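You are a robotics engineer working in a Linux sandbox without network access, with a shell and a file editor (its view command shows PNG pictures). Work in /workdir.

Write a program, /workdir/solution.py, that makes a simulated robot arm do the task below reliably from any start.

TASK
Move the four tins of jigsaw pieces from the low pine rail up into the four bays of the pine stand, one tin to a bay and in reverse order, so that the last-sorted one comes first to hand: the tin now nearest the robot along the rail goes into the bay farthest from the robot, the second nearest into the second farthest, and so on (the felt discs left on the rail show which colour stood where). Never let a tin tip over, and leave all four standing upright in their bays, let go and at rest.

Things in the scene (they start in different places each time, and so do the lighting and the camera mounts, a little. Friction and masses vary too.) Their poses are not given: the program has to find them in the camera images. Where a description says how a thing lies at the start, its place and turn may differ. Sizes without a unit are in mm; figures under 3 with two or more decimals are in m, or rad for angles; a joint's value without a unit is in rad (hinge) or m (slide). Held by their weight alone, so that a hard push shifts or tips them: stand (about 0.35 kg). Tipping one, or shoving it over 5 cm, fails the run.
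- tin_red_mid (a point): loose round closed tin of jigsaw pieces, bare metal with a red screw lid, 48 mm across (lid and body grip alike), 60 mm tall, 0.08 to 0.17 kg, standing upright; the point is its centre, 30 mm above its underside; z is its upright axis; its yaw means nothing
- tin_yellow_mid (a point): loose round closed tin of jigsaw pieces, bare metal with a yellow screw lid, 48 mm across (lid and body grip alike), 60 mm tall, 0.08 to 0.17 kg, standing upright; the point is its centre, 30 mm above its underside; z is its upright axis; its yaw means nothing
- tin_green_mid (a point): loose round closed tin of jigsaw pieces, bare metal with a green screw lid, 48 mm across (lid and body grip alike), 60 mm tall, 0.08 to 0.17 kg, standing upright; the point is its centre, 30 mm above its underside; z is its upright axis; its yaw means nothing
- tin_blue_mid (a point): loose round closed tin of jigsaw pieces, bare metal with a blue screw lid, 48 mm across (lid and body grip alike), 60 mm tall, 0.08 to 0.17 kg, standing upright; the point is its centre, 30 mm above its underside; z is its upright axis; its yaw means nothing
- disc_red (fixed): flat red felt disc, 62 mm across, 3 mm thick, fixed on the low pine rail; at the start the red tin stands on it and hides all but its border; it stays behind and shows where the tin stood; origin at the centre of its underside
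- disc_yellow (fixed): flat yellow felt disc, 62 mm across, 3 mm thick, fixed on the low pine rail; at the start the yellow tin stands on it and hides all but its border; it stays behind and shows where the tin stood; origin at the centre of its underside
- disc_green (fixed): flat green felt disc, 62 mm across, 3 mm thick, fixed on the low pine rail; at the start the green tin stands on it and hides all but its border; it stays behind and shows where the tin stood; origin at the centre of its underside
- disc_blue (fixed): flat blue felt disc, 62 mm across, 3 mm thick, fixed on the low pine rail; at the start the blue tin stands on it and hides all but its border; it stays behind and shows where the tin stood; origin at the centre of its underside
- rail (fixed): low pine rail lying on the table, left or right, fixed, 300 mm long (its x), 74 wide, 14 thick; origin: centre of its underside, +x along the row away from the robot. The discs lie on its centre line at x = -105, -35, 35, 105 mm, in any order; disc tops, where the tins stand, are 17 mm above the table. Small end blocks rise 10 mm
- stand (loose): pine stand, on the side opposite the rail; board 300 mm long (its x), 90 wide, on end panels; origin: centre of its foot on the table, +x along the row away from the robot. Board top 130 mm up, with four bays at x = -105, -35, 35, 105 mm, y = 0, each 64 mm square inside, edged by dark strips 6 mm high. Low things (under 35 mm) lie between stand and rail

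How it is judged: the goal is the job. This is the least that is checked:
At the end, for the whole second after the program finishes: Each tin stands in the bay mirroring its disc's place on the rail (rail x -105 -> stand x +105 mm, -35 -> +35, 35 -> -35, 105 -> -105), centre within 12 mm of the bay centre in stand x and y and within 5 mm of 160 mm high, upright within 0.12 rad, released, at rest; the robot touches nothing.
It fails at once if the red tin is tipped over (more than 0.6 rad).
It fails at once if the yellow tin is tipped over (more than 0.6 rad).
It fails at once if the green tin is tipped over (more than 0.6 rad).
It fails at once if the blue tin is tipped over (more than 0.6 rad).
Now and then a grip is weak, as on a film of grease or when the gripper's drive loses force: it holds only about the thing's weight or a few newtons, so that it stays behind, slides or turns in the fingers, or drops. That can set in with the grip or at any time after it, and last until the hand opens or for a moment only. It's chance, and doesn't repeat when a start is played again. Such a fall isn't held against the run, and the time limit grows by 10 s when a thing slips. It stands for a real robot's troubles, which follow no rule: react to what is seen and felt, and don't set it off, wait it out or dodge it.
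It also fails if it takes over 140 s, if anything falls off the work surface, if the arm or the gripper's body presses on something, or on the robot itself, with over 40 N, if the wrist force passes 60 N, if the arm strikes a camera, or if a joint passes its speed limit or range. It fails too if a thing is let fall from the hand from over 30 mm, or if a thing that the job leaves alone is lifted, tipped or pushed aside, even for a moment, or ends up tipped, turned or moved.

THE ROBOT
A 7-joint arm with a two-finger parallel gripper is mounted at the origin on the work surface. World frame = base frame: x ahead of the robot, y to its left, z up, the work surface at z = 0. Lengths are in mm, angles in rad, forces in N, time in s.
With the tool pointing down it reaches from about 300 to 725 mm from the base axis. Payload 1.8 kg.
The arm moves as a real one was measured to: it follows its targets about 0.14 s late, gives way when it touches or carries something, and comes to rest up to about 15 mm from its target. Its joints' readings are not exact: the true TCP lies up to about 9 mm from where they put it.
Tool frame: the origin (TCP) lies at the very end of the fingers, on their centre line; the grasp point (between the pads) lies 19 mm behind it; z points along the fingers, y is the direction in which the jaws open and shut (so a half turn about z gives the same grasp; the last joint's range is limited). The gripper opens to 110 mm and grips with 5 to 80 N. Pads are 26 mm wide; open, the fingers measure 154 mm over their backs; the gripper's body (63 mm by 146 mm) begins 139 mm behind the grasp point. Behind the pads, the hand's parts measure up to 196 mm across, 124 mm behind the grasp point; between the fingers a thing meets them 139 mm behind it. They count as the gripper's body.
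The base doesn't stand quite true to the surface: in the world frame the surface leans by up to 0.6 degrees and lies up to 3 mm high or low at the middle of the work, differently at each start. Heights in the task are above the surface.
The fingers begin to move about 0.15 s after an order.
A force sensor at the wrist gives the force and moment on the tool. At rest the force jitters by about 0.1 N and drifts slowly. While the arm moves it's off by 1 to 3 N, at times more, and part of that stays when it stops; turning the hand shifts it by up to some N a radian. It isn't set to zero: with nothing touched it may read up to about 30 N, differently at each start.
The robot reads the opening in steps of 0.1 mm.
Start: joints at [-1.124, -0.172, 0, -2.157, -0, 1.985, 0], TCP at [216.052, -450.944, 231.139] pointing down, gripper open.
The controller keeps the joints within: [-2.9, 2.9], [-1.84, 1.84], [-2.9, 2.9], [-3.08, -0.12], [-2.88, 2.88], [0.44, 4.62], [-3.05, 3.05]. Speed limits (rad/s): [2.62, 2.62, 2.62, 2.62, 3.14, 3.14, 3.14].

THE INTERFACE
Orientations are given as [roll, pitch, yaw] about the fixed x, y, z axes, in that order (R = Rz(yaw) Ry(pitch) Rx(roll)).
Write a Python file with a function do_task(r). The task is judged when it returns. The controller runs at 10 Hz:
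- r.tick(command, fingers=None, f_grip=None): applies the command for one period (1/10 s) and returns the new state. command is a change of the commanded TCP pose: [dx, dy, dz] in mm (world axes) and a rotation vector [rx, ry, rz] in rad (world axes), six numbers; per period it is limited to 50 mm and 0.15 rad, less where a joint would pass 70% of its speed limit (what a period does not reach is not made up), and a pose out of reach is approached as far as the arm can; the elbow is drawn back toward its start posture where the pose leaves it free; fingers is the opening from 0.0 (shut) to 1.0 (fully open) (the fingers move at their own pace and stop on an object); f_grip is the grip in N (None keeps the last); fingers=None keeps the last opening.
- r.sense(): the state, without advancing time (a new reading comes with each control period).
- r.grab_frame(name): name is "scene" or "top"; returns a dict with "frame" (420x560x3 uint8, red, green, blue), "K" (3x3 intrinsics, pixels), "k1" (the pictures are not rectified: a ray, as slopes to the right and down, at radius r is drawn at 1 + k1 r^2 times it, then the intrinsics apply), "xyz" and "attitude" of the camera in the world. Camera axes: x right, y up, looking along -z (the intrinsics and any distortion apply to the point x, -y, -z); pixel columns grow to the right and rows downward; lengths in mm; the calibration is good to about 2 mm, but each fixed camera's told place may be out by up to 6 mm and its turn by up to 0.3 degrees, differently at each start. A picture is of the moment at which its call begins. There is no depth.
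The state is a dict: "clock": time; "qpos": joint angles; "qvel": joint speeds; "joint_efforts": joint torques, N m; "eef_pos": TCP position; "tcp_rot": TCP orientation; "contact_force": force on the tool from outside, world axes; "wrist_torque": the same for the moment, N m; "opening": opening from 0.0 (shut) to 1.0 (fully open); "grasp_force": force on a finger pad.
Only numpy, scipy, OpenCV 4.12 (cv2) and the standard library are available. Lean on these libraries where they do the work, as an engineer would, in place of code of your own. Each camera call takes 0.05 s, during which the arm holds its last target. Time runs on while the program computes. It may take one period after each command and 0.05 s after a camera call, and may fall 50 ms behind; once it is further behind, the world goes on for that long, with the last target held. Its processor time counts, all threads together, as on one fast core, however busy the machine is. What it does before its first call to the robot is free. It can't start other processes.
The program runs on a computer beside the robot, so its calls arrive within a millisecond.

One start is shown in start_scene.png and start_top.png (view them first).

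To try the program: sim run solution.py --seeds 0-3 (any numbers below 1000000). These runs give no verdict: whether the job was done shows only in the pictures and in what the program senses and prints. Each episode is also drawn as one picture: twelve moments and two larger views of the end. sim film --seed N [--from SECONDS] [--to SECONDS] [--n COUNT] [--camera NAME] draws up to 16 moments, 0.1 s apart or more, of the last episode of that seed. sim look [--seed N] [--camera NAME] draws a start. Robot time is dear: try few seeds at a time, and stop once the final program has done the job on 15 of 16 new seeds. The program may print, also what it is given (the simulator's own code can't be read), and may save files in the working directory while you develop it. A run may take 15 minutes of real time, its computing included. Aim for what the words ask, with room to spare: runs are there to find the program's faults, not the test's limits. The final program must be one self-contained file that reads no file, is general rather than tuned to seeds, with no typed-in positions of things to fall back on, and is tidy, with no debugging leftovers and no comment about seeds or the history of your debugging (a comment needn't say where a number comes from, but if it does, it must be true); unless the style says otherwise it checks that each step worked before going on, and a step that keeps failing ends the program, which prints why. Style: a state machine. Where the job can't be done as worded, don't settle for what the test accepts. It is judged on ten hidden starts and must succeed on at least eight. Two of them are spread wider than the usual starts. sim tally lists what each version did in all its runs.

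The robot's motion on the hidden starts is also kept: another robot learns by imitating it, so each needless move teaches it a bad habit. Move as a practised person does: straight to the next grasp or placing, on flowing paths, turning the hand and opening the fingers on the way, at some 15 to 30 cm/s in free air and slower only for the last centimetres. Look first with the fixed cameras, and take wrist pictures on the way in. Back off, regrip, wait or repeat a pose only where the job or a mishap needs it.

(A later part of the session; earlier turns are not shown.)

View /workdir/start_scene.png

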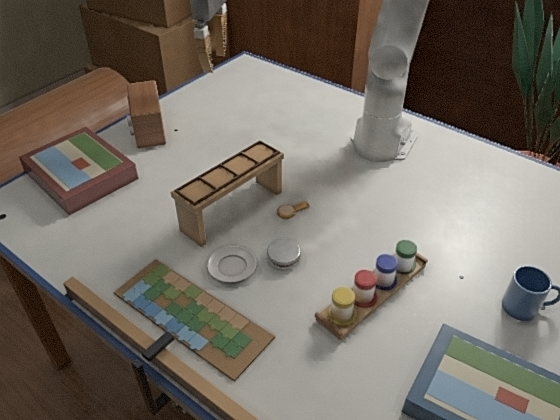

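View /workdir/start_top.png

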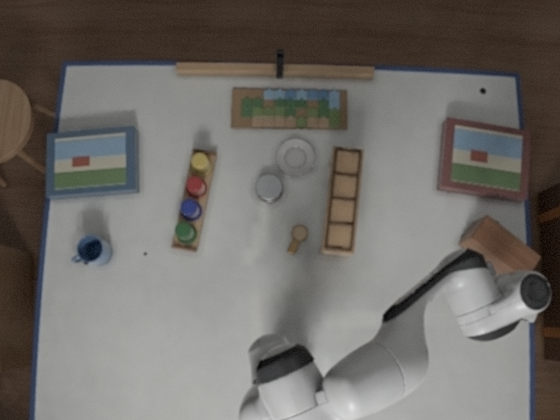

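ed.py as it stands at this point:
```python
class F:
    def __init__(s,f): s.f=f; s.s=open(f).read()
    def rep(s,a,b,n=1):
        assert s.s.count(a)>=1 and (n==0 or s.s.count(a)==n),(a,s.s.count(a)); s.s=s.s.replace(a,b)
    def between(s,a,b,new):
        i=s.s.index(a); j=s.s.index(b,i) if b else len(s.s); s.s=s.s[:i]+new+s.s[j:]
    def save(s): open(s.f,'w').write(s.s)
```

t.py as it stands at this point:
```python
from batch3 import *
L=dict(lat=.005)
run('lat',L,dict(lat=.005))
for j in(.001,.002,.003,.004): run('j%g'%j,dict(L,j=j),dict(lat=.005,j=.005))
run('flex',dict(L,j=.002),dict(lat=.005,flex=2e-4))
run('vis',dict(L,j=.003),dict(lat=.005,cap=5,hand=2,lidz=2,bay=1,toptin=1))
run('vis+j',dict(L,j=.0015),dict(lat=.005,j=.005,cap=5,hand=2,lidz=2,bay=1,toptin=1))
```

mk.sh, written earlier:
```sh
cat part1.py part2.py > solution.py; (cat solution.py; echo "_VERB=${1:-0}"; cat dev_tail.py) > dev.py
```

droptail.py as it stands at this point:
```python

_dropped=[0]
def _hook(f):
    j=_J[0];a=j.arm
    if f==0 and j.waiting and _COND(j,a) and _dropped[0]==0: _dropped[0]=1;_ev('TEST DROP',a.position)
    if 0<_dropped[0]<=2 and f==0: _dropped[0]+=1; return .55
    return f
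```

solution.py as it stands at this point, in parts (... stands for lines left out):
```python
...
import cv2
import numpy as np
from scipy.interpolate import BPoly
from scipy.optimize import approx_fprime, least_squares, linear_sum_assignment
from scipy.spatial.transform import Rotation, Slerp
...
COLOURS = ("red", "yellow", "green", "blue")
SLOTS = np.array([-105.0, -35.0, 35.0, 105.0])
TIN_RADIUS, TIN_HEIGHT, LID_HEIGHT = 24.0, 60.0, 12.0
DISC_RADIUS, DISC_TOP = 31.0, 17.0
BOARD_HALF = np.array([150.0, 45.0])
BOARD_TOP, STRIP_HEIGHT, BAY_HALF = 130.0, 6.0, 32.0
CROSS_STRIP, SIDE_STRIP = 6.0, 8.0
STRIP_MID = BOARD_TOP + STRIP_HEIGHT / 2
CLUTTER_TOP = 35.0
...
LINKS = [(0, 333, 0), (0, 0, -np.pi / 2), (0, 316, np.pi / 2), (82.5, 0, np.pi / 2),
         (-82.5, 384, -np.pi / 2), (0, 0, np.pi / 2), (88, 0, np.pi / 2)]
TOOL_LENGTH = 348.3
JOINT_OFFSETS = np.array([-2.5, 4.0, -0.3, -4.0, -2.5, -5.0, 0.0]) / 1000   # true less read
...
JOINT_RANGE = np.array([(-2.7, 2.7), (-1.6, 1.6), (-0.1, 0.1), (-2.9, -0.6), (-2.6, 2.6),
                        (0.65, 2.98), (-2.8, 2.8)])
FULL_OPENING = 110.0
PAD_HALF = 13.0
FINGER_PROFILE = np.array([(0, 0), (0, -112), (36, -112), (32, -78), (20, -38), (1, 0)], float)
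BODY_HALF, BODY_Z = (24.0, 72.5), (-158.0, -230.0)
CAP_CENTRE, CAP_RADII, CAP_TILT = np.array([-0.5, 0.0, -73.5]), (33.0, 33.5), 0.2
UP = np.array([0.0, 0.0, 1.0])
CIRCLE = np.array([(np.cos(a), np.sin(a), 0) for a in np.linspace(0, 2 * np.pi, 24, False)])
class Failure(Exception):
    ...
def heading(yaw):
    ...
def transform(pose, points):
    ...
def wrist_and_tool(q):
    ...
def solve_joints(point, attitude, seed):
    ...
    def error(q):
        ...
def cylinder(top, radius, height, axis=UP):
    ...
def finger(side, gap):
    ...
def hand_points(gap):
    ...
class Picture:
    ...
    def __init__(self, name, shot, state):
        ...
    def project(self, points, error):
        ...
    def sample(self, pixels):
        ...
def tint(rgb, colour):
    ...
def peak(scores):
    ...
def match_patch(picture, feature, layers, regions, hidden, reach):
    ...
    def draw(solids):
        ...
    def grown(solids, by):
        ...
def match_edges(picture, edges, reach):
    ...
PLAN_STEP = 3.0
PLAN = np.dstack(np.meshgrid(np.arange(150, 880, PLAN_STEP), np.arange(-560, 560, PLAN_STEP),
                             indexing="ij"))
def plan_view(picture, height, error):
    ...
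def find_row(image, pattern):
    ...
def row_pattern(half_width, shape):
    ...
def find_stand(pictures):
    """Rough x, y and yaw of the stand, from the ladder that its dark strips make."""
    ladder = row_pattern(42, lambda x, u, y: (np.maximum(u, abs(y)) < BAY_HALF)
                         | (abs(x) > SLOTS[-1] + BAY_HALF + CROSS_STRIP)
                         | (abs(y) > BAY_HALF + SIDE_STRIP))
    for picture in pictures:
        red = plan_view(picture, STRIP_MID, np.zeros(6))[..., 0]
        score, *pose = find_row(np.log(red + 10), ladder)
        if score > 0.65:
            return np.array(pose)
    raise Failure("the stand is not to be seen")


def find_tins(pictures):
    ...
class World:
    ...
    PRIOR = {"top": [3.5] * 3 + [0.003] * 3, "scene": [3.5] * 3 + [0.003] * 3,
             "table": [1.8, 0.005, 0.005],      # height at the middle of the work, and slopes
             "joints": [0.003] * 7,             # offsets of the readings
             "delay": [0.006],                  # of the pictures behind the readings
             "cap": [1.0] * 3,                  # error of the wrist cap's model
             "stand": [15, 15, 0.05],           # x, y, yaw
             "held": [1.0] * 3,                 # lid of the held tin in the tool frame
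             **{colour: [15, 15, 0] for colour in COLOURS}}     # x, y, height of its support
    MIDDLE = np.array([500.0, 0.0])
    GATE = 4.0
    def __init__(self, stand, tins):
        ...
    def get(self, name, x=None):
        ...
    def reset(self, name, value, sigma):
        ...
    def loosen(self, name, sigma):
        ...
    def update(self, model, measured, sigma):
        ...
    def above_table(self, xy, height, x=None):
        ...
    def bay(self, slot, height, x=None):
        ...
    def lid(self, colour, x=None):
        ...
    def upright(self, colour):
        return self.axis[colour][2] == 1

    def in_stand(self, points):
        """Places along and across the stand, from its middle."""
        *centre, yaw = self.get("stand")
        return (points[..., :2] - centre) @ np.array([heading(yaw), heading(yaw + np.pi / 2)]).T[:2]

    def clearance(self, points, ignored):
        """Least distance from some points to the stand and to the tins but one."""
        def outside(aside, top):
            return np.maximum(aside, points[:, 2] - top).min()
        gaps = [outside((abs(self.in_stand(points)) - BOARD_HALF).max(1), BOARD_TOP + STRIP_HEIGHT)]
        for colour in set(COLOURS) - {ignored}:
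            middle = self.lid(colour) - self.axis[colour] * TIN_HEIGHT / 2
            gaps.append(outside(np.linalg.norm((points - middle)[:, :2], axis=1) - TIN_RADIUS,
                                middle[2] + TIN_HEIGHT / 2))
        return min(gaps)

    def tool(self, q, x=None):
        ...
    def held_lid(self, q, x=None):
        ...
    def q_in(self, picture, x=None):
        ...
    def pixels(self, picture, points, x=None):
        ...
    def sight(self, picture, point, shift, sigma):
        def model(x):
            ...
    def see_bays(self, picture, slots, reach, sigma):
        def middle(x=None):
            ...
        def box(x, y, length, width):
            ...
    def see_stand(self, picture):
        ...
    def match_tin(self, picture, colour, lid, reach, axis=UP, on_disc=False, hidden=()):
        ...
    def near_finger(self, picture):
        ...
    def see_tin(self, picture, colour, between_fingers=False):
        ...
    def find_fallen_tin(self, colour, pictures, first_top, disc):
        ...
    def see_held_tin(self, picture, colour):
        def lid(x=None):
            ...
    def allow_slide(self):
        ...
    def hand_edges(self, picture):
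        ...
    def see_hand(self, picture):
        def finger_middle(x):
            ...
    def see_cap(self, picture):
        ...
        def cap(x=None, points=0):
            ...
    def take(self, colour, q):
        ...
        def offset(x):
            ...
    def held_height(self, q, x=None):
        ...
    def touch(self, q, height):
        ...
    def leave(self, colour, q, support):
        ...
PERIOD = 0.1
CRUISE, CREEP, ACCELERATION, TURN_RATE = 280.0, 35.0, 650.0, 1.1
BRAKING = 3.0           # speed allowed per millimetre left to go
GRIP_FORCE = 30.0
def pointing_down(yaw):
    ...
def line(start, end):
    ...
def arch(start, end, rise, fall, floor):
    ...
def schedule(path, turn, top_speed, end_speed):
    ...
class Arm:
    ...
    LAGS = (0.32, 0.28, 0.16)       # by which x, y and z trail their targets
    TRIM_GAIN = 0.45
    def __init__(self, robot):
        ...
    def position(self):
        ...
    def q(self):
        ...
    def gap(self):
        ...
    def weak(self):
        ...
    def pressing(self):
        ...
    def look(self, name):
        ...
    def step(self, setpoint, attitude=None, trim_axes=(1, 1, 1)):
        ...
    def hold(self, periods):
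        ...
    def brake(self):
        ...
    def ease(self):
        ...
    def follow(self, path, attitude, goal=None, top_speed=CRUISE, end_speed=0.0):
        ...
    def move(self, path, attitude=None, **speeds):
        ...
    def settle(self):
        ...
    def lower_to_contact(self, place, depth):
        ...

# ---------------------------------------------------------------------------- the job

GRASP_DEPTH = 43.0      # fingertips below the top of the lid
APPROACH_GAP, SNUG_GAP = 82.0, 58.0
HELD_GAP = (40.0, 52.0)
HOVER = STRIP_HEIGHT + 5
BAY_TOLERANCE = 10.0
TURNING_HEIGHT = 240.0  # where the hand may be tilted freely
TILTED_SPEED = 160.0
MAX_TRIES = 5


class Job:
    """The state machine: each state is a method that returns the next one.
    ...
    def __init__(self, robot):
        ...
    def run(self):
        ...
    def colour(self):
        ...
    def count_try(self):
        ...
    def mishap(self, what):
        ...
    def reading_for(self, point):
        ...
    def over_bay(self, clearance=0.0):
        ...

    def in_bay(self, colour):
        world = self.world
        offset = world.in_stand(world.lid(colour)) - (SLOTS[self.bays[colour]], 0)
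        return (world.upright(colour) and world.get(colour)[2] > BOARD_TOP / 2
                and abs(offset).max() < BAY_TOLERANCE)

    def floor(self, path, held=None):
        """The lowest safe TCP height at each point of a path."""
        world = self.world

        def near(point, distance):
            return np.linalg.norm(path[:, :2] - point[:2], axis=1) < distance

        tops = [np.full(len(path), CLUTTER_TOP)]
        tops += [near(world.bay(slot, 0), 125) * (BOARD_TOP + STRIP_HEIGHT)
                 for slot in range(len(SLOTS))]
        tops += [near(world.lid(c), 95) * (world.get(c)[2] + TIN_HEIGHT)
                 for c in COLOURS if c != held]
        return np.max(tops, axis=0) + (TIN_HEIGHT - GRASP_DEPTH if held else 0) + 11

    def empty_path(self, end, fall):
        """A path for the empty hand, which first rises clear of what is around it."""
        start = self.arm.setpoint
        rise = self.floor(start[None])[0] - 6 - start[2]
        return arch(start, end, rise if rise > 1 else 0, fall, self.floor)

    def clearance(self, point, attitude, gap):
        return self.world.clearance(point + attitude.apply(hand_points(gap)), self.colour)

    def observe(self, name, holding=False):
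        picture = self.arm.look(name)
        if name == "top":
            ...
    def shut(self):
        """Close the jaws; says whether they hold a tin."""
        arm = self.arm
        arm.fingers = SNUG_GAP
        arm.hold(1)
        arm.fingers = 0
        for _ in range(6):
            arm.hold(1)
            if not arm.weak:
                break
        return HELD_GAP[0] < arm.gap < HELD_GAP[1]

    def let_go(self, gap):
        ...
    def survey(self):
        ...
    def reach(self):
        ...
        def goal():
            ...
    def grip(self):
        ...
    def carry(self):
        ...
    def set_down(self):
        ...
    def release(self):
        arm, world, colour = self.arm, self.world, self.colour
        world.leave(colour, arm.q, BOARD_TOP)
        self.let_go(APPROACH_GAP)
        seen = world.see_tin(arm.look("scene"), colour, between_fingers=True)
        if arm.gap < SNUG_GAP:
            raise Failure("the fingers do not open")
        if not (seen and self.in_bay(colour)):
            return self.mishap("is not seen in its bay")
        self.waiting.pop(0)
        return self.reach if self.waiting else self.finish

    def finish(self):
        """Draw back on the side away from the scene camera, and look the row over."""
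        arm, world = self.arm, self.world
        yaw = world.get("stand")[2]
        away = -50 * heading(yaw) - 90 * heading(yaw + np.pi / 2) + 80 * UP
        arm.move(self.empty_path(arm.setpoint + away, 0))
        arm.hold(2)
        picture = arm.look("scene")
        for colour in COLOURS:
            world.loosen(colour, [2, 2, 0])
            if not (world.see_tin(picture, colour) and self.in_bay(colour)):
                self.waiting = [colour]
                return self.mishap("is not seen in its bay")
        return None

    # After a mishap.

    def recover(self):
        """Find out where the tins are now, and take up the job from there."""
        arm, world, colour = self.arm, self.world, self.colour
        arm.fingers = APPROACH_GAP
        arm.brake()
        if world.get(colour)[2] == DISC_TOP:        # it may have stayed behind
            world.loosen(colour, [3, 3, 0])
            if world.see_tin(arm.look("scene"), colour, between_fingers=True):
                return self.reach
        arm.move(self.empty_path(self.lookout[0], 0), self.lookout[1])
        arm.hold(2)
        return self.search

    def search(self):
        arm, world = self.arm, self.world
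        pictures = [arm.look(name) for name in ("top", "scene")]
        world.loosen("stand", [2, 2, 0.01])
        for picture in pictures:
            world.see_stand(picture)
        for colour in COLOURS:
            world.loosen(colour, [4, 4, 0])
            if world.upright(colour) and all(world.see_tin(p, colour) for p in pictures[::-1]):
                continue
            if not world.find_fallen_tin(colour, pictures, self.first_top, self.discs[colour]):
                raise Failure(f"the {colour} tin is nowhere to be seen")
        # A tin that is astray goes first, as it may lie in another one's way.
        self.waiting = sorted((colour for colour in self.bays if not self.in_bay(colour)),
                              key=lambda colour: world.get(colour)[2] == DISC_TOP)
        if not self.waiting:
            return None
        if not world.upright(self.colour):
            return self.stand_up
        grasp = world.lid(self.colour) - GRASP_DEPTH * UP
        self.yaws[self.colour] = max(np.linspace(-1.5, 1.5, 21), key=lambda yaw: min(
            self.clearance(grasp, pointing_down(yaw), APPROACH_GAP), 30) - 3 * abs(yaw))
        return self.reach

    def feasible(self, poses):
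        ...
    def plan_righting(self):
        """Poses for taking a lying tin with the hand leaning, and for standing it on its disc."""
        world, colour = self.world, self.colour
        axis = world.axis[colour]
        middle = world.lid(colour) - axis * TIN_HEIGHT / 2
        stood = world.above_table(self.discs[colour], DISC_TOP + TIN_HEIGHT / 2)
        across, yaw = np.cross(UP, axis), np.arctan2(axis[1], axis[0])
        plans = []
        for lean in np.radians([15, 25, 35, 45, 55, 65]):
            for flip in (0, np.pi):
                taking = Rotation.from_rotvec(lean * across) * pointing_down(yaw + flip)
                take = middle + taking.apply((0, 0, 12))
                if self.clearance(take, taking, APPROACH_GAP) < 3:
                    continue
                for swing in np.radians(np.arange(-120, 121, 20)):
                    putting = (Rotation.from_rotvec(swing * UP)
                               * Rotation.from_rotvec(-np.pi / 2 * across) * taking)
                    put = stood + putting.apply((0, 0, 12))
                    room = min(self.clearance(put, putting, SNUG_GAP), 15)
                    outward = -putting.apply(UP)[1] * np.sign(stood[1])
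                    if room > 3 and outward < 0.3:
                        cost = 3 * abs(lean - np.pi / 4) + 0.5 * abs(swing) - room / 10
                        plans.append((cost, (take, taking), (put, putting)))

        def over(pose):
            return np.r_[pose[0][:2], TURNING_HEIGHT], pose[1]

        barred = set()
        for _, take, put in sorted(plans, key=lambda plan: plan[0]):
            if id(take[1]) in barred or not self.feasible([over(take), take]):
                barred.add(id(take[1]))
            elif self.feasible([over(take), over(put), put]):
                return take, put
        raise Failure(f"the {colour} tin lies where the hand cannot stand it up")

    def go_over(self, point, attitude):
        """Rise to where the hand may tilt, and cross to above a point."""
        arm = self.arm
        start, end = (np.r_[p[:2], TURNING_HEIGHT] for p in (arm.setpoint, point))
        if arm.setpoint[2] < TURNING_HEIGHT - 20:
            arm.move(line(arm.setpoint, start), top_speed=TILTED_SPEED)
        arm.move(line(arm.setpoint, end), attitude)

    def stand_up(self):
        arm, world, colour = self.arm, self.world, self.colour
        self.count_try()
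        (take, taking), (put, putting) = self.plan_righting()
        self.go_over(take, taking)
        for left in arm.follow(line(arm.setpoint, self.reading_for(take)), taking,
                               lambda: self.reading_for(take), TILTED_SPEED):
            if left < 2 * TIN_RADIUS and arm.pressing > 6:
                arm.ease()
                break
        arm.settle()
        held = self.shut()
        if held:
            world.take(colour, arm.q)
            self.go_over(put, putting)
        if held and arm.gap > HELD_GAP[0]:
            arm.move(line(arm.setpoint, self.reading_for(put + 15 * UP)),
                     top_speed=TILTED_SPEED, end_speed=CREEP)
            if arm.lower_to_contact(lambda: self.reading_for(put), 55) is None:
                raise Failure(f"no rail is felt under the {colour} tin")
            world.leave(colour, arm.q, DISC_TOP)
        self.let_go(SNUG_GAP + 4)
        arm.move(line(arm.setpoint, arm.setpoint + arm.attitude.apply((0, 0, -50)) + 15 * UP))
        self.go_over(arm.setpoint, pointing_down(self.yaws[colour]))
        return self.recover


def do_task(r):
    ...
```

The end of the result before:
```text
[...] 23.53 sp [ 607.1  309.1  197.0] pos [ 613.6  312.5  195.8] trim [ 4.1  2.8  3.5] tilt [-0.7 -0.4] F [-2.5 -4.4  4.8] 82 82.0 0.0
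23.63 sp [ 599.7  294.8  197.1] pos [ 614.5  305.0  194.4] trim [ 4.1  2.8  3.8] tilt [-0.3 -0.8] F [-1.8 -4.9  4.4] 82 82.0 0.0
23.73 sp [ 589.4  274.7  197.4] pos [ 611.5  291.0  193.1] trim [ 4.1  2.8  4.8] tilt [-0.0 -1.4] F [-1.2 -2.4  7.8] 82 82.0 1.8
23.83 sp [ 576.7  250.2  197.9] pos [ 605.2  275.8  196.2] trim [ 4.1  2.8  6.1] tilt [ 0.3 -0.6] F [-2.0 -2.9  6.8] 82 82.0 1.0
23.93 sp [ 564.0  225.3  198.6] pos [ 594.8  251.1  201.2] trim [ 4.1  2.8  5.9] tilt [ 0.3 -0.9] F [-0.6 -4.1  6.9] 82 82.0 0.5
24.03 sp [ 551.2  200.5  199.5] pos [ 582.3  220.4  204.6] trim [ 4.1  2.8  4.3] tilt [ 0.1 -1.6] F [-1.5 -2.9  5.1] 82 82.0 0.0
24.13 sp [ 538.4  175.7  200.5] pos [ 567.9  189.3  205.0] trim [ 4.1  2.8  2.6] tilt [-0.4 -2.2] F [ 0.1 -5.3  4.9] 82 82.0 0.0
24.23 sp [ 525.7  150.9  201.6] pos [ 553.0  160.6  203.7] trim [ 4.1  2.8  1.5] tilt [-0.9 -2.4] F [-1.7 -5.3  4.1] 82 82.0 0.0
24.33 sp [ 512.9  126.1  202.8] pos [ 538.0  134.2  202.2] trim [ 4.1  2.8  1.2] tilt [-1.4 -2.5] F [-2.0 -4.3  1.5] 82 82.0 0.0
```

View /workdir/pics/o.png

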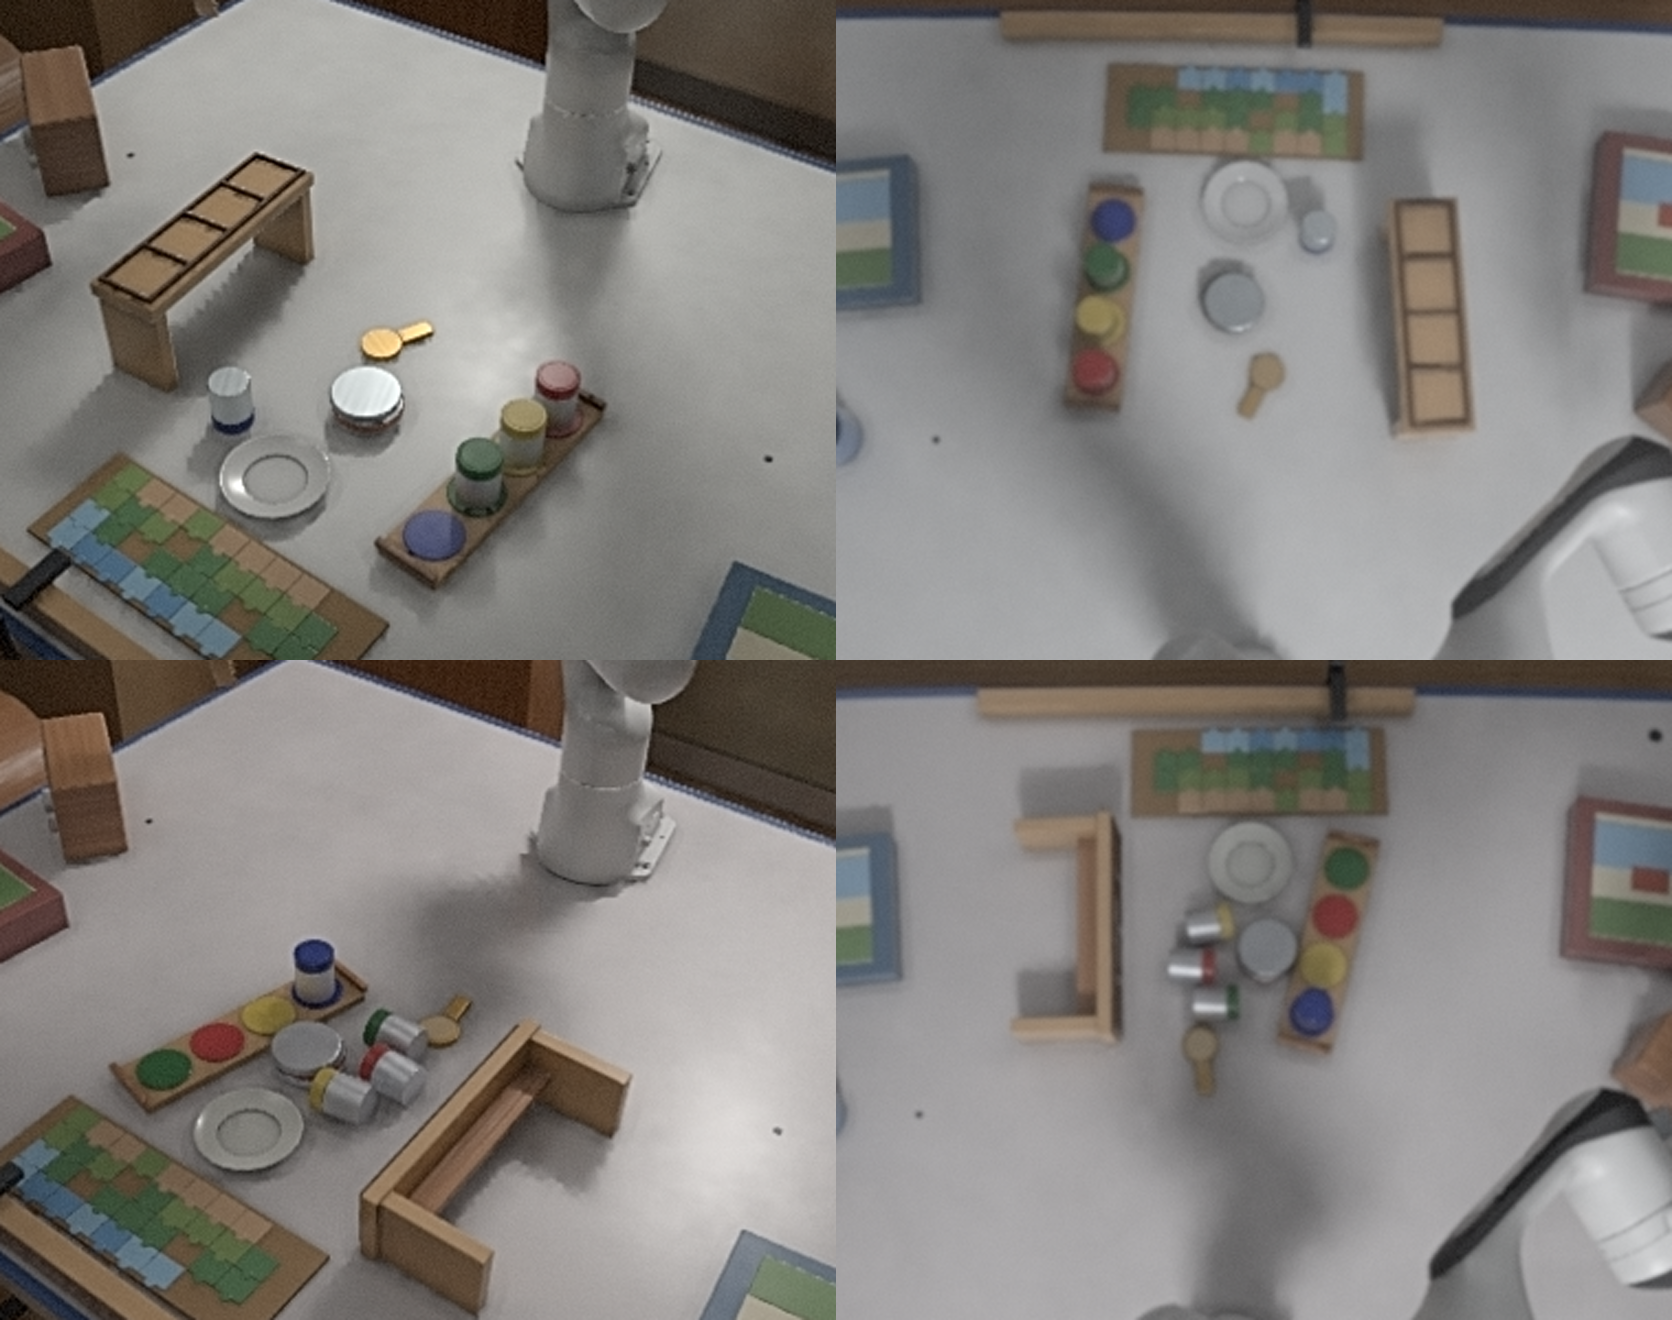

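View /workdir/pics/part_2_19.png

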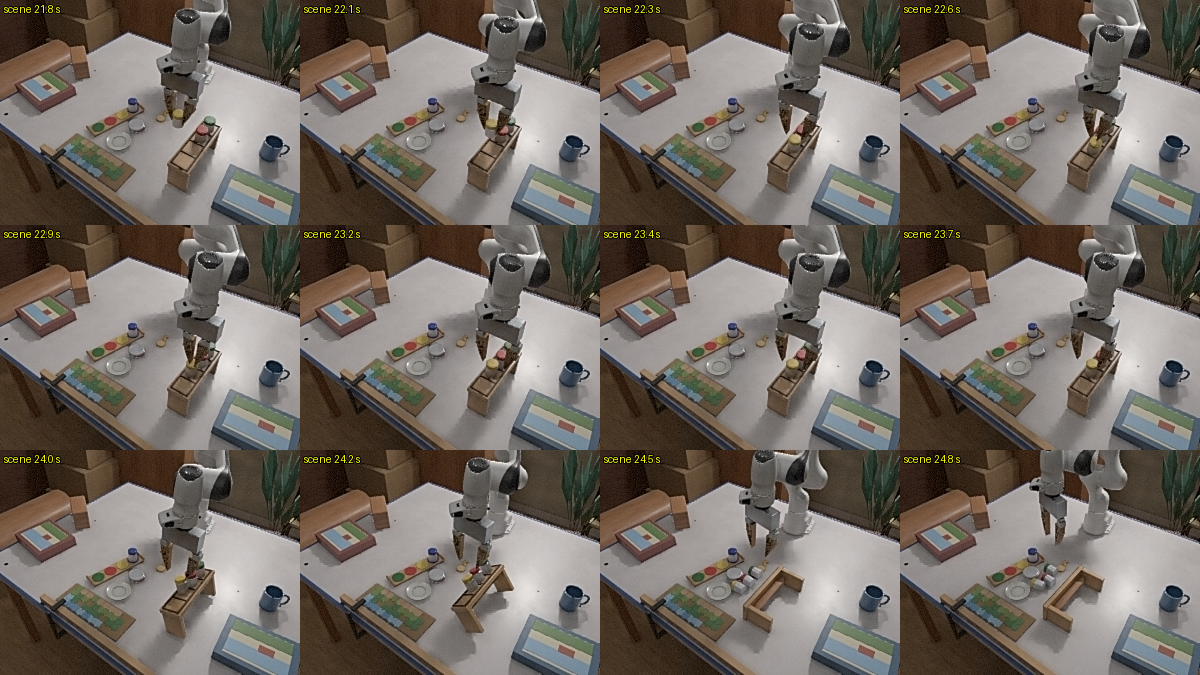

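```bash
cd /workdir; python3 - <<'E'
from ed import F
f=F('part2.py')
f.between("    def floor(","    def clearance(",'''    def floor(self, path, held=None):
        """The lowest safe reading of the TCP's height at each point of a path."""
        world = self.world

        def over(top, distance):
            return top[2] * (np.linalg.norm(path[:, :2] - top[:2], axis=1) < distance)

        tops = [np.full(len(path), CLUTTER_TOP)]
        tops += [over(world.bay(slot, BOARD_TOP + STRIP_HEIGHT), 125) for slot in range(len(SLOTS))]
        tops += [over(world.lid(c) + (0 if world.upright(c) else TIN_RADIUS * UP), 100)
                 for c in COLOURS if c != held]
        hanging = TIN_HEIGHT - GRASP_DEPTH if held else 0
        return np.max(tops, axis=0) + self.reading_for((hanging + HEADROOM) * UP)[2]

    def empty_path(self, end, fall):
        """A path for the empty hand, which first rises clear of what is around it."""
        start = self.arm.setpoint
        rise = self.floor(start[None])[0] - HEADROOM / 2 - start[2]
        return arch(start, end, rise if rise > 1 else 0, fall, self.floor)

''')
f.rep("BAY_TOLERANCE = 10.0\n","HEADROOM = 16.0\nBAY_TOLERANCE = 10.0\n")
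f.rep('''            return self.mishap("is not seen in its bay")
        self.waiting.pop(0)
''','''            return self.mishap("is not seen in its bay")
        return self.next_tin

    def next_tin(self):
        self.waiting.pop(0)
''')
f.rep('''        arm.move(self.empty_path(self.lookout[0], 0), self.lookout[1])
        arm.hold(2)
''','''        self.rise()
        if (self.in_bay(colour) and world.see_tin(arm.look("scene"), colour, between_fingers=True)
                and self.in_bay(colour) and len(self.waiting) > 1):
            return self.next_tin                    # a finger only hid it
        self.go_over(*self.lookout)
        arm.hold(2)
''')
f.between("        world.loosen(\"stand\"","        if not self.waiting:",'''        fallen = []
        for colour in COLOURS:
            world.loosen(colour, [4, 4, 0])
            if not (world.upright(colour) and all(world.see_tin(p, colour) for p in pictures[::-1])):
                fallen.append(colour)
        world.loosen("stand", [2, 2, 0.01])
        for colour, slot in self.bays.items():
            if not self.in_bay(colour):
                for picture in pictures:
                    world.see_bays(picture, [slot], 5, 0.5)
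        for colour in fallen:
            if not world.find_fallen_tin(colour, pictures, self.first_top, self.discs[colour]):
                raise Failure(f"the {colour} tin is not to be seen, upright or on its side")
        # A fallen tin goes first. One that fell into its bay is set again: it may sit on a strip.
        self.waiting = fallen + [c for c in self.bays if c not in fallen and not self.in_bay(c)]
''')
f.between("    def go_over(","    def stand_up",'''    def rise(self):
        start = self.arm.setpoint
        if start[2] < TURNING_HEIGHT - 10:
            self.arm.move(line(start, np.r_[start[:2], TURNING_HEIGHT]), top_speed=TILTED_SPEED)

    def go_over(self, point, attitude):
        """Cross to above a point, high over everything."""
        self.rise()
        self.arm.move(line(self.arm.setpoint, np.r_[point[:2], TURNING_HEIGHT]), attitude)

''')
f.rep("# where the hand may be tilted freely","# above all things, where the hand may be tilted freely")
f.save()
f=F('droptail.py');f.rep("_dropped[0]<=2","_dropped[0]<=_N");f.save()
E
sh mk.sh
cat > t.py <<'E'
import pickle,glob
exec(open('solution.py').read())
np.set_printoptions(precision=2,suppress=True,linewidth=200)
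fr=find_row;S=[]
def find_row(*a):
    r=fr(*a);S.append(r);return r
for f in sorted(glob.glob('data/r_*')):
    L=pickle.load(open(f,'rb'));o=[];S.clear()
    for sh in L['shots'][:2]:
        p=Picture(*sh)
        try: o.append(''.join(c[0] for c in find_tins([p])[0]))
        except Failure: o.append('----')
        find_stand([p])
    print(o,np.array(S)[:,0],np.array(S[0][1:]),np.array(S[1][1:]),np.array(S[2][1:])-S[0][1:])
E
python3 t.py
(cat dev.py droptail.py; echo '_N=7;_COND=lambda j,a: a.gap<50 and len(j.waiting)==3 and 3<a.stride[2]<12 and a.position[2]<45') > drop2.py
(cat dev.py droptail.py; echo '_N=2;_COND=lambda j,a: a.gap<50 and len(j.waiting)==2 and abs(j.world.in_stand(a.position)[1])<45') > drop3.py
sim run drop2.py --seeds 18; sim run drop3.py --seeds 19
```

```text
['rbyg', 'rbyg'] [0.71 0.79 0.77 0.74] [ 419.6  -291.09    0.04] [422.19 127.15  -0.2 ] [11.75  6.48  0.  ]
['grby', 'grby'] [0.74 0.85 0.81 0.75] [538.73 143.32  -0.2 ] [ 562.43 -263.62   -0.24] [-0.56 12.36  0.  ]
['ybrg', 'ybrg'] [0.76 0.85 0.8  0.76] [ 536.61 -266.7    -0.16] [559.11 165.85   0.2 ] [-5.45  3.92  0.  ]
['bgyr', 'bgyr'] [0.73 0.84 0.84 0.87] [542.78 118.01  -0.2 ] [ 526.33 -325.56   -0.2 ] [-4.13 -5.28  0.  ]
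['rybg', 'rybg'] [0.76 0.84 0.82 0.8 ] [548.33 178.99  -0.08] [ 581.4  -233.52   -0.12] [12.44  5.02  0.  ]
['gbyr', 'gbyr'] [0.73 0.84 0.75 0.8 ] [ 459.81 -339.72   -0.12] [515.45 112.32  -0.24] [13.43 -4.96  0.04]
['rgby', 'rgby'] [0.76 0.89 0.77 0.69] [ 497.   -144.89    0.16] [515.03 244.76   0.24] [2.48 3.44 0.  ]
['byrg', 'byrg'] [0.82 0.85 0.86 0.76] [502.25 144.59  -0.2 ] [ 483.22 -290.32    0.2 ] [ 8.26 10.57  0.  ]
['rygb', 'rygb'] [0.72 0.86 0.81 0.84] [453.11 334.24   0.16] [ 490.02 -135.36   -0.08] [16.81  8.79  0.  ]
['brgy', 'brgy'] [0.72 0.81 0.79 0.8 ] [457.91 268.47  -0.24] [ 464.47 -132.42   -0.2 ] [13.08  2.98  0.  ]
['rygb', 'rygb'] [0.79 0.86 0.76 0.78] [544.66 -87.06  -0.12] [597.76 339.59  -0.28] [-6.32 -2.26  0.  ]
['rygb', 'rygb'] [0.69 0.88 0.76 0.72] [ 431.01 -327.67   -0.2 ] [429.3  147.14  -0.2 ] [ 8.22 -4.73  0.  ]
['rgyb', 'rgyb'] [0.74 0.89 0.79 0.73] [ 438.56 -311.62    0.2 ] [455.06 105.46   0.12] [14.7   2.98  0.  ]
['grby', 'grby'] [0.81 0.89 0.78 0.74] [502.28 170.39  -0.28] [ 500.28 -307.73   -0.08] [9.48 0.4  0.  ]
['rygb', 'rygb'] [0.79 0.82 0.85 0.77] [515.05 202.2   -0.04] [ 482.55 -213.51    0.04] [20.01 -1.08 -0.04]
['gbyr', 'gbyr'] [0.73 0.93 0.78 0.75] [ 416.9  -334.15   -0.08] [418.61 119.     0.2 ] [18.26 15.53 -0.04]
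['rygb', 'rygb'] [0.79 0.82 0.85 0.77] [515.05 202.2   -0.04] [ 482.55 -213.51    0.04] [20.01 -1.08 -0.04]
['yrbg', 'yrbg'] [0.78 0.88 0.81 0.72] [ 564.85 -165.38   -0.24] [538.06 275.1    0.04] [10.17  3.69  0.  ]
['byrg', 'byrg'] [0.79 0.81 0.82 0.68] [ 568.29 -126.07   -0.24] [581.34 318.87   0.04] [-0.71 -2.91  0.  ]
['gryb', 'gryb'] [0.79 0.82 0.76 0.71] [ 510. -353.    0.] [504.28 106.89   0.28] [4.93 5.68 0.04]
seed 18: ran (38.58 s, 0.17 s of it while the program computed)
  peaks (forces smoothed over 0.04 s; joint_speed as a share of its limit): {'wrist_N': 6.17, 'joint_speed': 0.33}
  printed:
    The blue tin has slipped from the fingers.
    All four tins stand in their bays.
    data/r_1799214604596759409.pkl
      0.00 SURVEY [] 
      3.83 CARRY ['green'] held [  0.7   0.  -42.5] gap 45.5 F 30.0
      4.22     see_hand scene [] False [0.2 1.6] 0.38 
      7.88 TOUCH 128.1 130.0 True
      7.88 RELEASE ['green'] off [ 1.6  1.7 -0.3]
      8.18 NEXT_TIN ['green'] 
     11.97 CARRY ['blue'] held [  1.6   0.  -42.8] gap 45.5 F 29.9
     12.07 TEST DROP [ 605.6 -176.    41.1]
     13.12 RECOVER ['blue'] 
     15.82 CARRY ['blue'] held [  1.8   0.  -41.5] gap 45.5 F 29.9
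     19.68 TOUCH 129.9 130.0 True
     19.68 RELEASE ['blue'] off [ 1.7 -0.2 -0.1]
     19.98 NEXT_TIN ['blue'] 
     23.57 CARRY ['red'] held [  1.    0.  -42.5] gap 45.5 F 29.9
     27.32 TOUCH 130.6 130.0 True
     27.32 RELEASE ['red'] off [ 1.8 -0.8  0.1]
     27.62 NEXT_TIN ['red'] 
     31.23 CARRY ['yellow'] held [  0.5   0.  -41.9] gap 45.5 F 29.9
     35.08 TOUCH 130.8 130.0 True
     35.08 RELEASE ['yellow'] off [ 1.6 -1.4  0.2]
     35.38 NEXT_TIN ['yellow'] 
     35.38 FINISH [] 
     37.12 FINAL ('green', '[1.4 1.6]') ('blue', '[ 2.3 -0.1]') ('red', '[ 0.9 -0.5]') ('yellow', '[ 1.9 -2. ]')
seed 18 drawn, picture: /workdir/pics/film_31_18.png
1 run
seed 19: ran (47.12 s, 0.72 s of it while the program computed)
  peaks (forces smoothed over 0.04 s; joint_speed as a share of its limit): {'wrist_N': 6.17, 'joint_speed': 0.47}
  printed:
    The yellow tin has slipped from the fingers.
    All four tins stand in their bays.
    data/r_1799214649724567447.pkl
      0.00 SURVEY [] 
      3.94 CARRY ['green'] held [  0.3   0.  -42.3] gap 45.5 F 30.0
      3.94 WEAK True [0.0, 30.0, 22.2] [ 674.2 -158.5   39.6]
      4.14 WEAK False [22.2, 5.7, 30.0] [ 678.1 -158.6   44. ]
      7.99 TOUCH 127.3 130.0 True
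      7.99 RELEASE ['green'] off [ 3.6  0.5 -0. ]
      8.29 NEXT_TIN ['green'] 
     11.99 CARRY ['red'] held [  1.7   0.  -41.9] gap 45.0 F 29.9
     15.84 TOUCH 130.5 130.0 True
     15.84 RELEASE ['red'] off [ 2.  -0.9  0.1]
     16.14 NEXT_TIN ['red'] 
     19.74 CARRY ['yellow'] held [  0.7   0.  -42.1] gap 45.0 F 29.9
     22.09 TEST DROP [594.6 279.  238.9]
     22.64     see_held_tin scene ['yellow'] False [0. 0.] 0.00 [  0.1  -0.  -16.4]
     22.79 RECOVER ['yellow'] 
     23.29     see_tin scene ['yellow'] False [0. 0.] 0.00 
     28.04 SEARCH ['yellow'] 
     28.04     see_tin scene ['yellow'] False [-6.2 -6. ] 0.00 
     33.32 CARRY ['yellow'] held [ -2.9   0.  -43.2] gap 45.0 F 30.0
     35.67 TOUCH 130.8 130.0 True
     35.67 RELEASE ['yellow'] off [0.2 0.7 0.1]
     35.97 NEXT_TIN ['yellow'] 
     39.67 CARRY ['blue'] held [  1.5   0.  -41.7] gap 45.0 F 29.9
     43.62 TOUCH 130.5 130.0 True
     43.62 RELEASE ['blue'] off [ 2.6 -0.8  0.1]
     43.92 NEXT_TIN ['blue'] 
     43.92 FINISH [] 
     45.67 FINAL ('green', '[3.9 0.9]') ('red', '[2.5 0. ]') ('yellow', '[-0.1  0.9]') ('blue', '[4.3 0.2]')
seed 19 drawn, picture: /workdir/pics/film_32_19.png
1 run
```

```bash
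cd /workdir; python3 - <<'E'
from ed import F
f=F('part2.py')
f.rep('''        for _ in range(6):
            arm.hold(1)
            if not arm.weak:
                break
''','''        for _ in range(8):
            before = arm.gap
            arm.hold(1)
            if arm.gap < HELD_GAP[1] and abs(arm.gap - before) < 1:
                break
''')
f.rep('''"""Close the jaws; says whether they hold a tin."""''','''"""Close the jaws, in two steps so as not to strike the tin; says whether they hold it."""''')
f.between("        barred = set()","        raise Failure(f\"the {colour} tin lies",'''        barred = set()
        for _, grasp, take, put in sorted(plans, key=lambda plan: plan[0]):
            if grasp in barred or not self.feasible([over(take), take]):
                barred.add(grasp)
            elif self.feasible([over(take), over(put), put]):
                return take, put
''')
f.rep("plans.append((cost, (take","plans.append((cost, (lean, flip), (take")
f.rep("                    outward = -putting","                    # The hand keeps off the rail's outer side, where taller things may lie.\n                    outward = -putting")
f.rep("    def stand_up(self):\n","    def stand_up(self):\n        \"\"\"Take a lying tin, give it a quarter turn and put it back on its disc.\"\"\"\n")
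f.rep("    def search(self):\n","    def search(self):\n        \"\"\"Look the whole table over with the arm out of the way.\"\"\"\n")
f.rep('"""Find out where the tins are now, and take up the job from there."""','"""Stop and look for the tin; back out of the cameras\' way only if it is not found."""')
f.save()
f=F('part1.py');f.rep("if score > 0.65:","if score > 0.6:");f.save()
E
sh mk.sh; awk 'length>100{print FILENAME": "FNR": "length}' solution.py; python3 -m pyflakes solution.py 2>&1 | head -3; wc -l solution.py; sed -n '/^# -* the job/,$p' solution.py
```

```text
solution.py: 449: 101
solution.py: 963: 101
1076 solution.py
# ---------------------------------------------------------------------------- the job

GRASP_DEPTH = 43.0      # fingertips below the top of the lid
APPROACH_GAP, SNUG_GAP = 82.0, 58.0
HELD_GAP = (40.0, 52.0)
HOVER = STRIP_HEIGHT + 5
HEADROOM = 16.0
BAY_TOLERANCE = 10.0
TURNING_HEIGHT = 240.0  # above all things, where the hand may be tilted freely
TILTED_SPEED = 160.0
MAX_TRIES = 5


class Job:
    """The state machine: each state is a method that returns the next one.

    survey -> (reach -> grip -> carry -> set_down -> release) for each tin -> finish.
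    A mishap leads to recover, and from there to reach, or to stand_up for a tin on its side.
    """

    def __init__(self, robot):
        self.arm = Arm(robot)
        self.lookout = self.arm.position, self.arm.attitude
        self.world = self.first_top = None
        self.discs, self.bays, self.yaws = {}, {}, {}
        self.waiting = []
        self.tries = dict.fromkeys(COLOURS, 0)
        self.landings = 0

    def run(self):
        state = self.survey
        while state is not None:
            state = state()

    # Helpers.

    @property
    def colour(self):
        return self.waiting[0]

    def count_try(self):
        self.tries[self.colour] += 1
        if self.tries[self.colour] > MAX_TRIES:
            raise Failure(f"the {self.colour} tin is not in its bay after {MAX_TRIES} tries")

    def mishap(self, what):
        print(f"The {self.colour} tin {what}.")
        return self.recover

    def reading_for(self, point):
        """What the arm will read when its TCP is truly at a point."""
        return point - (self.world.tool(self.arm.q)[:3, 3] - self.arm.position)

    def over_bay(self, clearance=0.0):
        """The reading at which the held tin hangs by a clearance over the middle of its bay."""
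        world = self.world
        lid = world.bay(self.bays[self.colour], BOARD_TOP + TIN_HEIGHT + clearance)
        return self.reading_for(lid - pointing_down(world.get("stand")[2]).apply(world.get("held")))

    def in_bay(self, colour):
        world = self.world
        offset = world.in_stand(world.lid(colour)) - (SLOTS[self.bays[colour]], 0)
        return (world.upright(colour) and world.get(colour)[2] > BOARD_TOP / 2
                and abs(offset).max() < BAY_TOLERANCE)

    def floor(self, path, held=None):
        """The lowest safe reading of the TCP's height at each point of a path."""
        world = self.world

        def over(top, distance):
            return top[2] * (np.linalg.norm(path[:, :2] - top[:2], axis=1) < distance)

        tops = [np.full(len(path), CLUTTER_TOP)]
        tops += [over(world.bay(slot, BOARD_TOP + STRIP_HEIGHT), 125) for slot in range(len(SLOTS))]
        tops += [over(world.lid(c) + (0 if world.upright(c) else TIN_RADIUS * UP), 100)
                 for c in COLOURS if c != held]
        hanging = TIN_HEIGHT - GRASP_DEPTH if held else 0
        return np.max(tops, axis=0) + self.reading_for((hanging + HEADROOM) * UP)[2]

    def empty_path(self, end, fall):
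        """A path for the empty hand, which first rises clear of what is around it."""
        start = self.arm.setpoint
        rise = self.floor(start[None])[0] - HEADROOM / 2 - start[2]
        return arch(start, end, rise if rise > 1 else 0, fall, self.floor)

    def clearance(self, point, attitude, gap):
        return self.world.clearance(point + attitude.apply(hand_points(gap)), self.colour)

    def observe(self, name, holding=False):
        picture = self.arm.look(name)
        if name == "top":
            self.world.see_cap(picture)
        else:
            self.world.see_hand(picture)
            if holding:
                self.world.see_held_tin(picture, self.colour)

    def shut(self):
        """Close the jaws, in two steps so as not to strike the tin; says whether they hold it."""
        arm = self.arm
        arm.fingers = SNUG_GAP
        arm.hold(1)
        arm.fingers = 0
        for _ in range(8):
            before = arm.gap
            arm.hold(1)
            if arm.gap < HELD_GAP[1] and abs(arm.gap - before) < 1:
                break
        return HELD_GAP[0] < arm.gap < HELD_GAP[1]

    def let_go(self, gap):
        self.arm.fingers = gap
        self.arm.ease()
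        self.arm.hold(2)

    # The usual course.

    def survey(self):
        pictures = [self.arm.look(name) for name in ("top", "scene")]
        tins, rail_yaw = find_tins(pictures)
        world = self.world = World(find_stand(pictures), tins)
        if not any([world.see_stand(picture) for picture in pictures]):
            raise Failure("the bays cannot be made out")
        for colour in tins:
            if not any([world.see_tin(picture, colour) for picture in pictures]):
                raise Failure(f"the {colour} lid cannot be made out")
        # The farthest tin goes first: then no tin stands between the hand and the scene camera.
        self.waiting = list(tins)[::-1]
        self.bays = {colour: slot for slot, colour in enumerate(self.waiting)}
        self.discs = {colour: world.lid(colour)[:2] for colour in tins}
        self.yaws = dict.fromkeys(tins, rail_yaw)
        self.first_top = pictures[0]
        return self.reach

    def reach(self):
        arm, world, colour = self.arm, self.world, self.colour
        looks = [(75, "scene")]
        if not any(self.tries.values()):
            looks = [(150, "top"), (115, "scene")] + looks
        self.count_try()

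        def goal():
            return self.reading_for(world.lid(colour) - GRASP_DEPTH * UP)

        arm.fingers = APPROACH_GAP
        for left in arm.follow(self.empty_path(goal(), GRASP_DEPTH + 8),
                               pointing_down(self.yaws[colour]), goal):
            if left < GRASP_DEPTH and arm.pressing > 10:
                arm.ease()
                return self.mishap("or something beside it is in the fingers' way")
            if looks and left < looks[0][0]:
                self.observe(looks.pop(0)[1])
        return self.grip

    def grip(self):
        arm = self.arm
        if not self.shut():
            return self.mishap("is not between the fingers")
        if arm.weak:
            print(f"The grip on the {self.colour} tin is weak.")
            self.count_try()
            arm.fingers = SNUG_GAP
            arm.hold(3)
            return self.grip
        self.world.take(self.colour, arm.q)
        self.landings = 0
        return self.carry

    def carry(self):
        arm, world = self.arm, self.world
        path = arch(arm.setpoint, self.over_bay(HOVER), 45, 35,
                    lambda points: self.floor(points, self.colour))
        length = np.linalg.norm(np.diff(path, axis=0), axis=1).sum()
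        looks = [(length - 40, "scene"), (85, "top"), (55, "scene")]
        sliding = False
        for left in arm.follow(path, pointing_down(world.get("stand")[2]),
                               lambda: self.over_bay(HOVER), end_speed=CREEP):
            if arm.gap < HELD_GAP[0]:
                return self.mishap("has slipped from the fingers")
            if left < 40 and arm.pressing > 6:
                break
            if arm.weak and not sliding:        # watch how low the tin comes to hang
                sliding = True
                looks = sorted(looks + [(150, "scene"), (20, "scene")], reverse=True)
            if looks and left < looks[0][0]:
                if sliding:
                    world.allow_slide()
                self.observe(looks.pop(0)[1], holding=True)
        return self.set_down

    def set_down(self):
        arm, world = self.arm, self.world
        contact = arm.lower_to_contact(self.over_bay, 45)
        if arm.gap < HELD_GAP[0]:
            return self.mishap("has slipped from the fingers")
        if contact is None:
            raise Failure(f"no board is felt under the {self.colour} tin")
        self.landings += 1
        if arm.weak or abs(world.held_height(contact) - BOARD_TOP) > STRIP_HEIGHT / 2:
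            # It may have slid in the fingers or met a strip: a picture tells which.
            arm.ease()
            world.allow_slide()
            self.observe("scene", holding=True)
            contact = arm.q
        if world.held_height(contact) > BOARD_TOP + 0.7 * STRIP_HEIGHT and self.landings < 3:
            print(f"The {self.colour} tin stops short of the board.")
            arm.move(line(arm.setpoint, arm.setpoint + 12 * UP))
            self.observe("top")
            arm.move(line(arm.setpoint, np.r_[self.over_bay()[:2], arm.setpoint[2]]))
            return self.set_down
        world.touch(contact, BOARD_TOP)
        return self.release

    def release(self):
        arm, world, colour = self.arm, self.world, self.colour
        world.leave(colour, arm.q, BOARD_TOP)
        self.let_go(APPROACH_GAP)
        seen = world.see_tin(arm.look("scene"), colour, between_fingers=True)
        if arm.gap < SNUG_GAP:
            raise Failure("the fingers do not open")
        if not (seen and self.in_bay(colour)):
            return self.mishap("is not seen in its bay")
        return self.next_tin

    def next_tin(self):
        self.waiting.pop(0)
        return self.reach if self.waiting else self.finish

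    def finish(self):
        """Draw back on the side away from the scene camera, and look the row over."""
        arm, world = self.arm, self.world
        yaw = world.get("stand")[2]
        away = -50 * heading(yaw) - 90 * heading(yaw + np.pi / 2) + 80 * UP
        arm.move(self.empty_path(arm.setpoint + away, 0))
        arm.hold(2)
        picture = arm.look("scene")
        for colour in COLOURS:
            world.loosen(colour, [2, 2, 0])
            if not (world.see_tin(picture, colour) and self.in_bay(colour)):
                self.waiting = [colour]
                return self.mishap("is not seen in its bay")
        return None

    # After a mishap.

    def recover(self):
        """Stop and look for the tin; back out of the cameras' way only if it is not found."""
        arm, world, colour = self.arm, self.world, self.colour
        arm.fingers = APPROACH_GAP
        arm.brake()
        if world.get(colour)[2] == DISC_TOP:        # it may have stayed behind
            world.loosen(colour, [3, 3, 0])
            if world.see_tin(arm.look("scene"), colour, between_fingers=True):
                return self.reach
        self.rise()
        if (self.in_bay(colour) and world.see_tin(arm.look("scene"), colour, between_fingers=True)
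                and self.in_bay(colour) and len(self.waiting) > 1):
            return self.next_tin                    # a finger only hid it
        self.go_over(*self.lookout)
        arm.hold(2)
        return self.search

    def search(self):
        """Look the whole table over with the arm out of the way."""
        arm, world = self.arm, self.world
        pictures = [arm.look(name) for name in ("top", "scene")]
        fallen = []
        for colour in COLOURS:
            world.loosen(colour, [4, 4, 0])
            if not (world.upright(colour) and all(world.see_tin(p, colour) for p in pictures[::-1])):
                fallen.append(colour)
        world.loosen("stand", [2, 2, 0.01])
        for colour, slot in self.bays.items():
            if not self.in_bay(colour):
                for picture in pictures:
                    world.see_bays(picture, [slot], 5, 0.5)
        for colour in fallen:
            if not world.find_fallen_tin(colour, pictures, self.first_top, self.discs[colour]):
                raise Failure(f"the {colour} tin is not to be seen, upright or on its side")
        # A fallen tin goes first. One that fell into its bay is set again: it may sit on a strip.
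        self.waiting = fallen + [c for c in self.bays if c not in fallen and not self.in_bay(c)]
        if not self.waiting:
            return None
        if not world.upright(self.colour):
            return self.stand_up
        grasp = world.lid(self.colour) - GRASP_DEPTH * UP
        self.yaws[self.colour] = max(np.linspace(-1.5, 1.5, 21), key=lambda yaw: min(
            self.clearance(grasp, pointing_down(yaw), APPROACH_GAP), 30) - 3 * abs(yaw))
        return self.reach

    def feasible(self, poses):
        """Whether the joints can follow from where they are through some (point, attitude)s."""
        q, start, first = self.arm.q, self.arm.position, self.arm.attitude
        for end, last in poses:
            turn = Slerp([0, 1], Rotation.concatenate([first, last]))
            for share in (0.25, 0.5, 0.75, 1):
                q = solve_joints(start + share * (end - start), turn(share), q)
                if q is None:
                    return False
            start, first = end, last
        return True

    def plan_righting(self):
        """Poses for taking a lying tin with the hand leaning, and for standing it on its disc."""
        world, colour = self.world, self.colour
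        axis = world.axis[colour]
        middle = world.lid(colour) - axis * TIN_HEIGHT / 2
        stood = world.above_table(self.discs[colour], DISC_TOP + TIN_HEIGHT / 2)
        across, yaw = np.cross(UP, axis), np.arctan2(axis[1], axis[0])
        plans = []
        for lean in np.radians([15, 25, 35, 45, 55, 65]):
            for flip in (0, np.pi):
                taking = Rotation.from_rotvec(lean * across) * pointing_down(yaw + flip)
                take = middle + taking.apply((0, 0, 12))
                if self.clearance(take, taking, APPROACH_GAP) < 3:
                    continue
                for swing in np.radians(np.arange(-120, 121, 20)):
                    putting = (Rotation.from_rotvec(swing * UP)
                               * Rotation.from_rotvec(-np.pi / 2 * across) * taking)
                    put = stood + putting.apply((0, 0, 12))
                    room = min(self.clearance(put, putting, SNUG_GAP), 15)
                    # The hand keeps off the rail's outer side, where taller things may lie.
                    outward = -putting.apply(UP)[1] * np.sign(stood[1])
                    if room > 3 and outward < 0.3:
                        cost = 3 * abs(lean - np.pi / 4) + 0.5 * abs(swing) - room / 10
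                        plans.append((cost, (lean, flip), (take, taking), (put, putting)))

        def over(pose):
            return np.r_[pose[0][:2], TURNING_HEIGHT], pose[1]

        barred = set()
        for _, grasp, take, put in sorted(plans, key=lambda plan: plan[0]):
            if grasp in barred or not self.feasible([over(take), take]):
                barred.add(grasp)
            elif self.feasible([over(take), over(put), put]):
                return take, put
        raise Failure(f"the {colour} tin lies where the hand cannot stand it up")

    def rise(self):
        start = self.arm.setpoint
        if start[2] < TURNING_HEIGHT - 10:
            self.arm.move(line(start, np.r_[start[:2], TURNING_HEIGHT]), top_speed=TILTED_SPEED)

    def go_over(self, point, attitude):
        """Cross to above a point, high over everything."""
        self.rise()
        self.arm.move(line(self.arm.setpoint, np.r_[point[:2], TURNING_HEIGHT]), attitude)

    def stand_up(self):
        """Take a lying tin, give it a quarter turn and put it back on its disc."""
        arm, world, colour = self.arm, self.world, self.colour
        self.count_try()
        (take, taking), (put, putting) = self.plan_righting()
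        self.go_over(take, taking)
        for left in arm.follow(line(arm.setpoint, self.reading_for(take)), taking,
                               lambda: self.reading_for(take), TILTED_SPEED):
            if left < 2 * TIN_RADIUS and arm.pressing > 6:
                arm.ease()
                break
        arm.settle()
        held = self.shut()
        if held:
            world.take(colour, arm.q)
            self.go_over(put, putting)
        if held and arm.gap > HELD_GAP[0]:
            arm.move(line(arm.setpoint, self.reading_for(put + 15 * UP)),
                     top_speed=TILTED_SPEED, end_speed=CREEP)
            if arm.lower_to_contact(lambda: self.reading_for(put), 55) is None:
                raise Failure(f"no rail is felt under the {colour} tin")
            world.leave(colour, arm.q, DISC_TOP)
        self.let_go(SNUG_GAP + 4)
        arm.move(line(arm.setpoint, arm.setpoint + arm.attitude.apply((0, 0, -50)) + 15 * UP))
        self.go_over(arm.setpoint, pointing_down(self.yaws[colour]))
        return self.recover


def do_task(r):
    try:
        Job(r).run()
    except Failure as failure:
        print("Stopped:", failure)
    else:
        print("All four tins stand in their bays.")
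```

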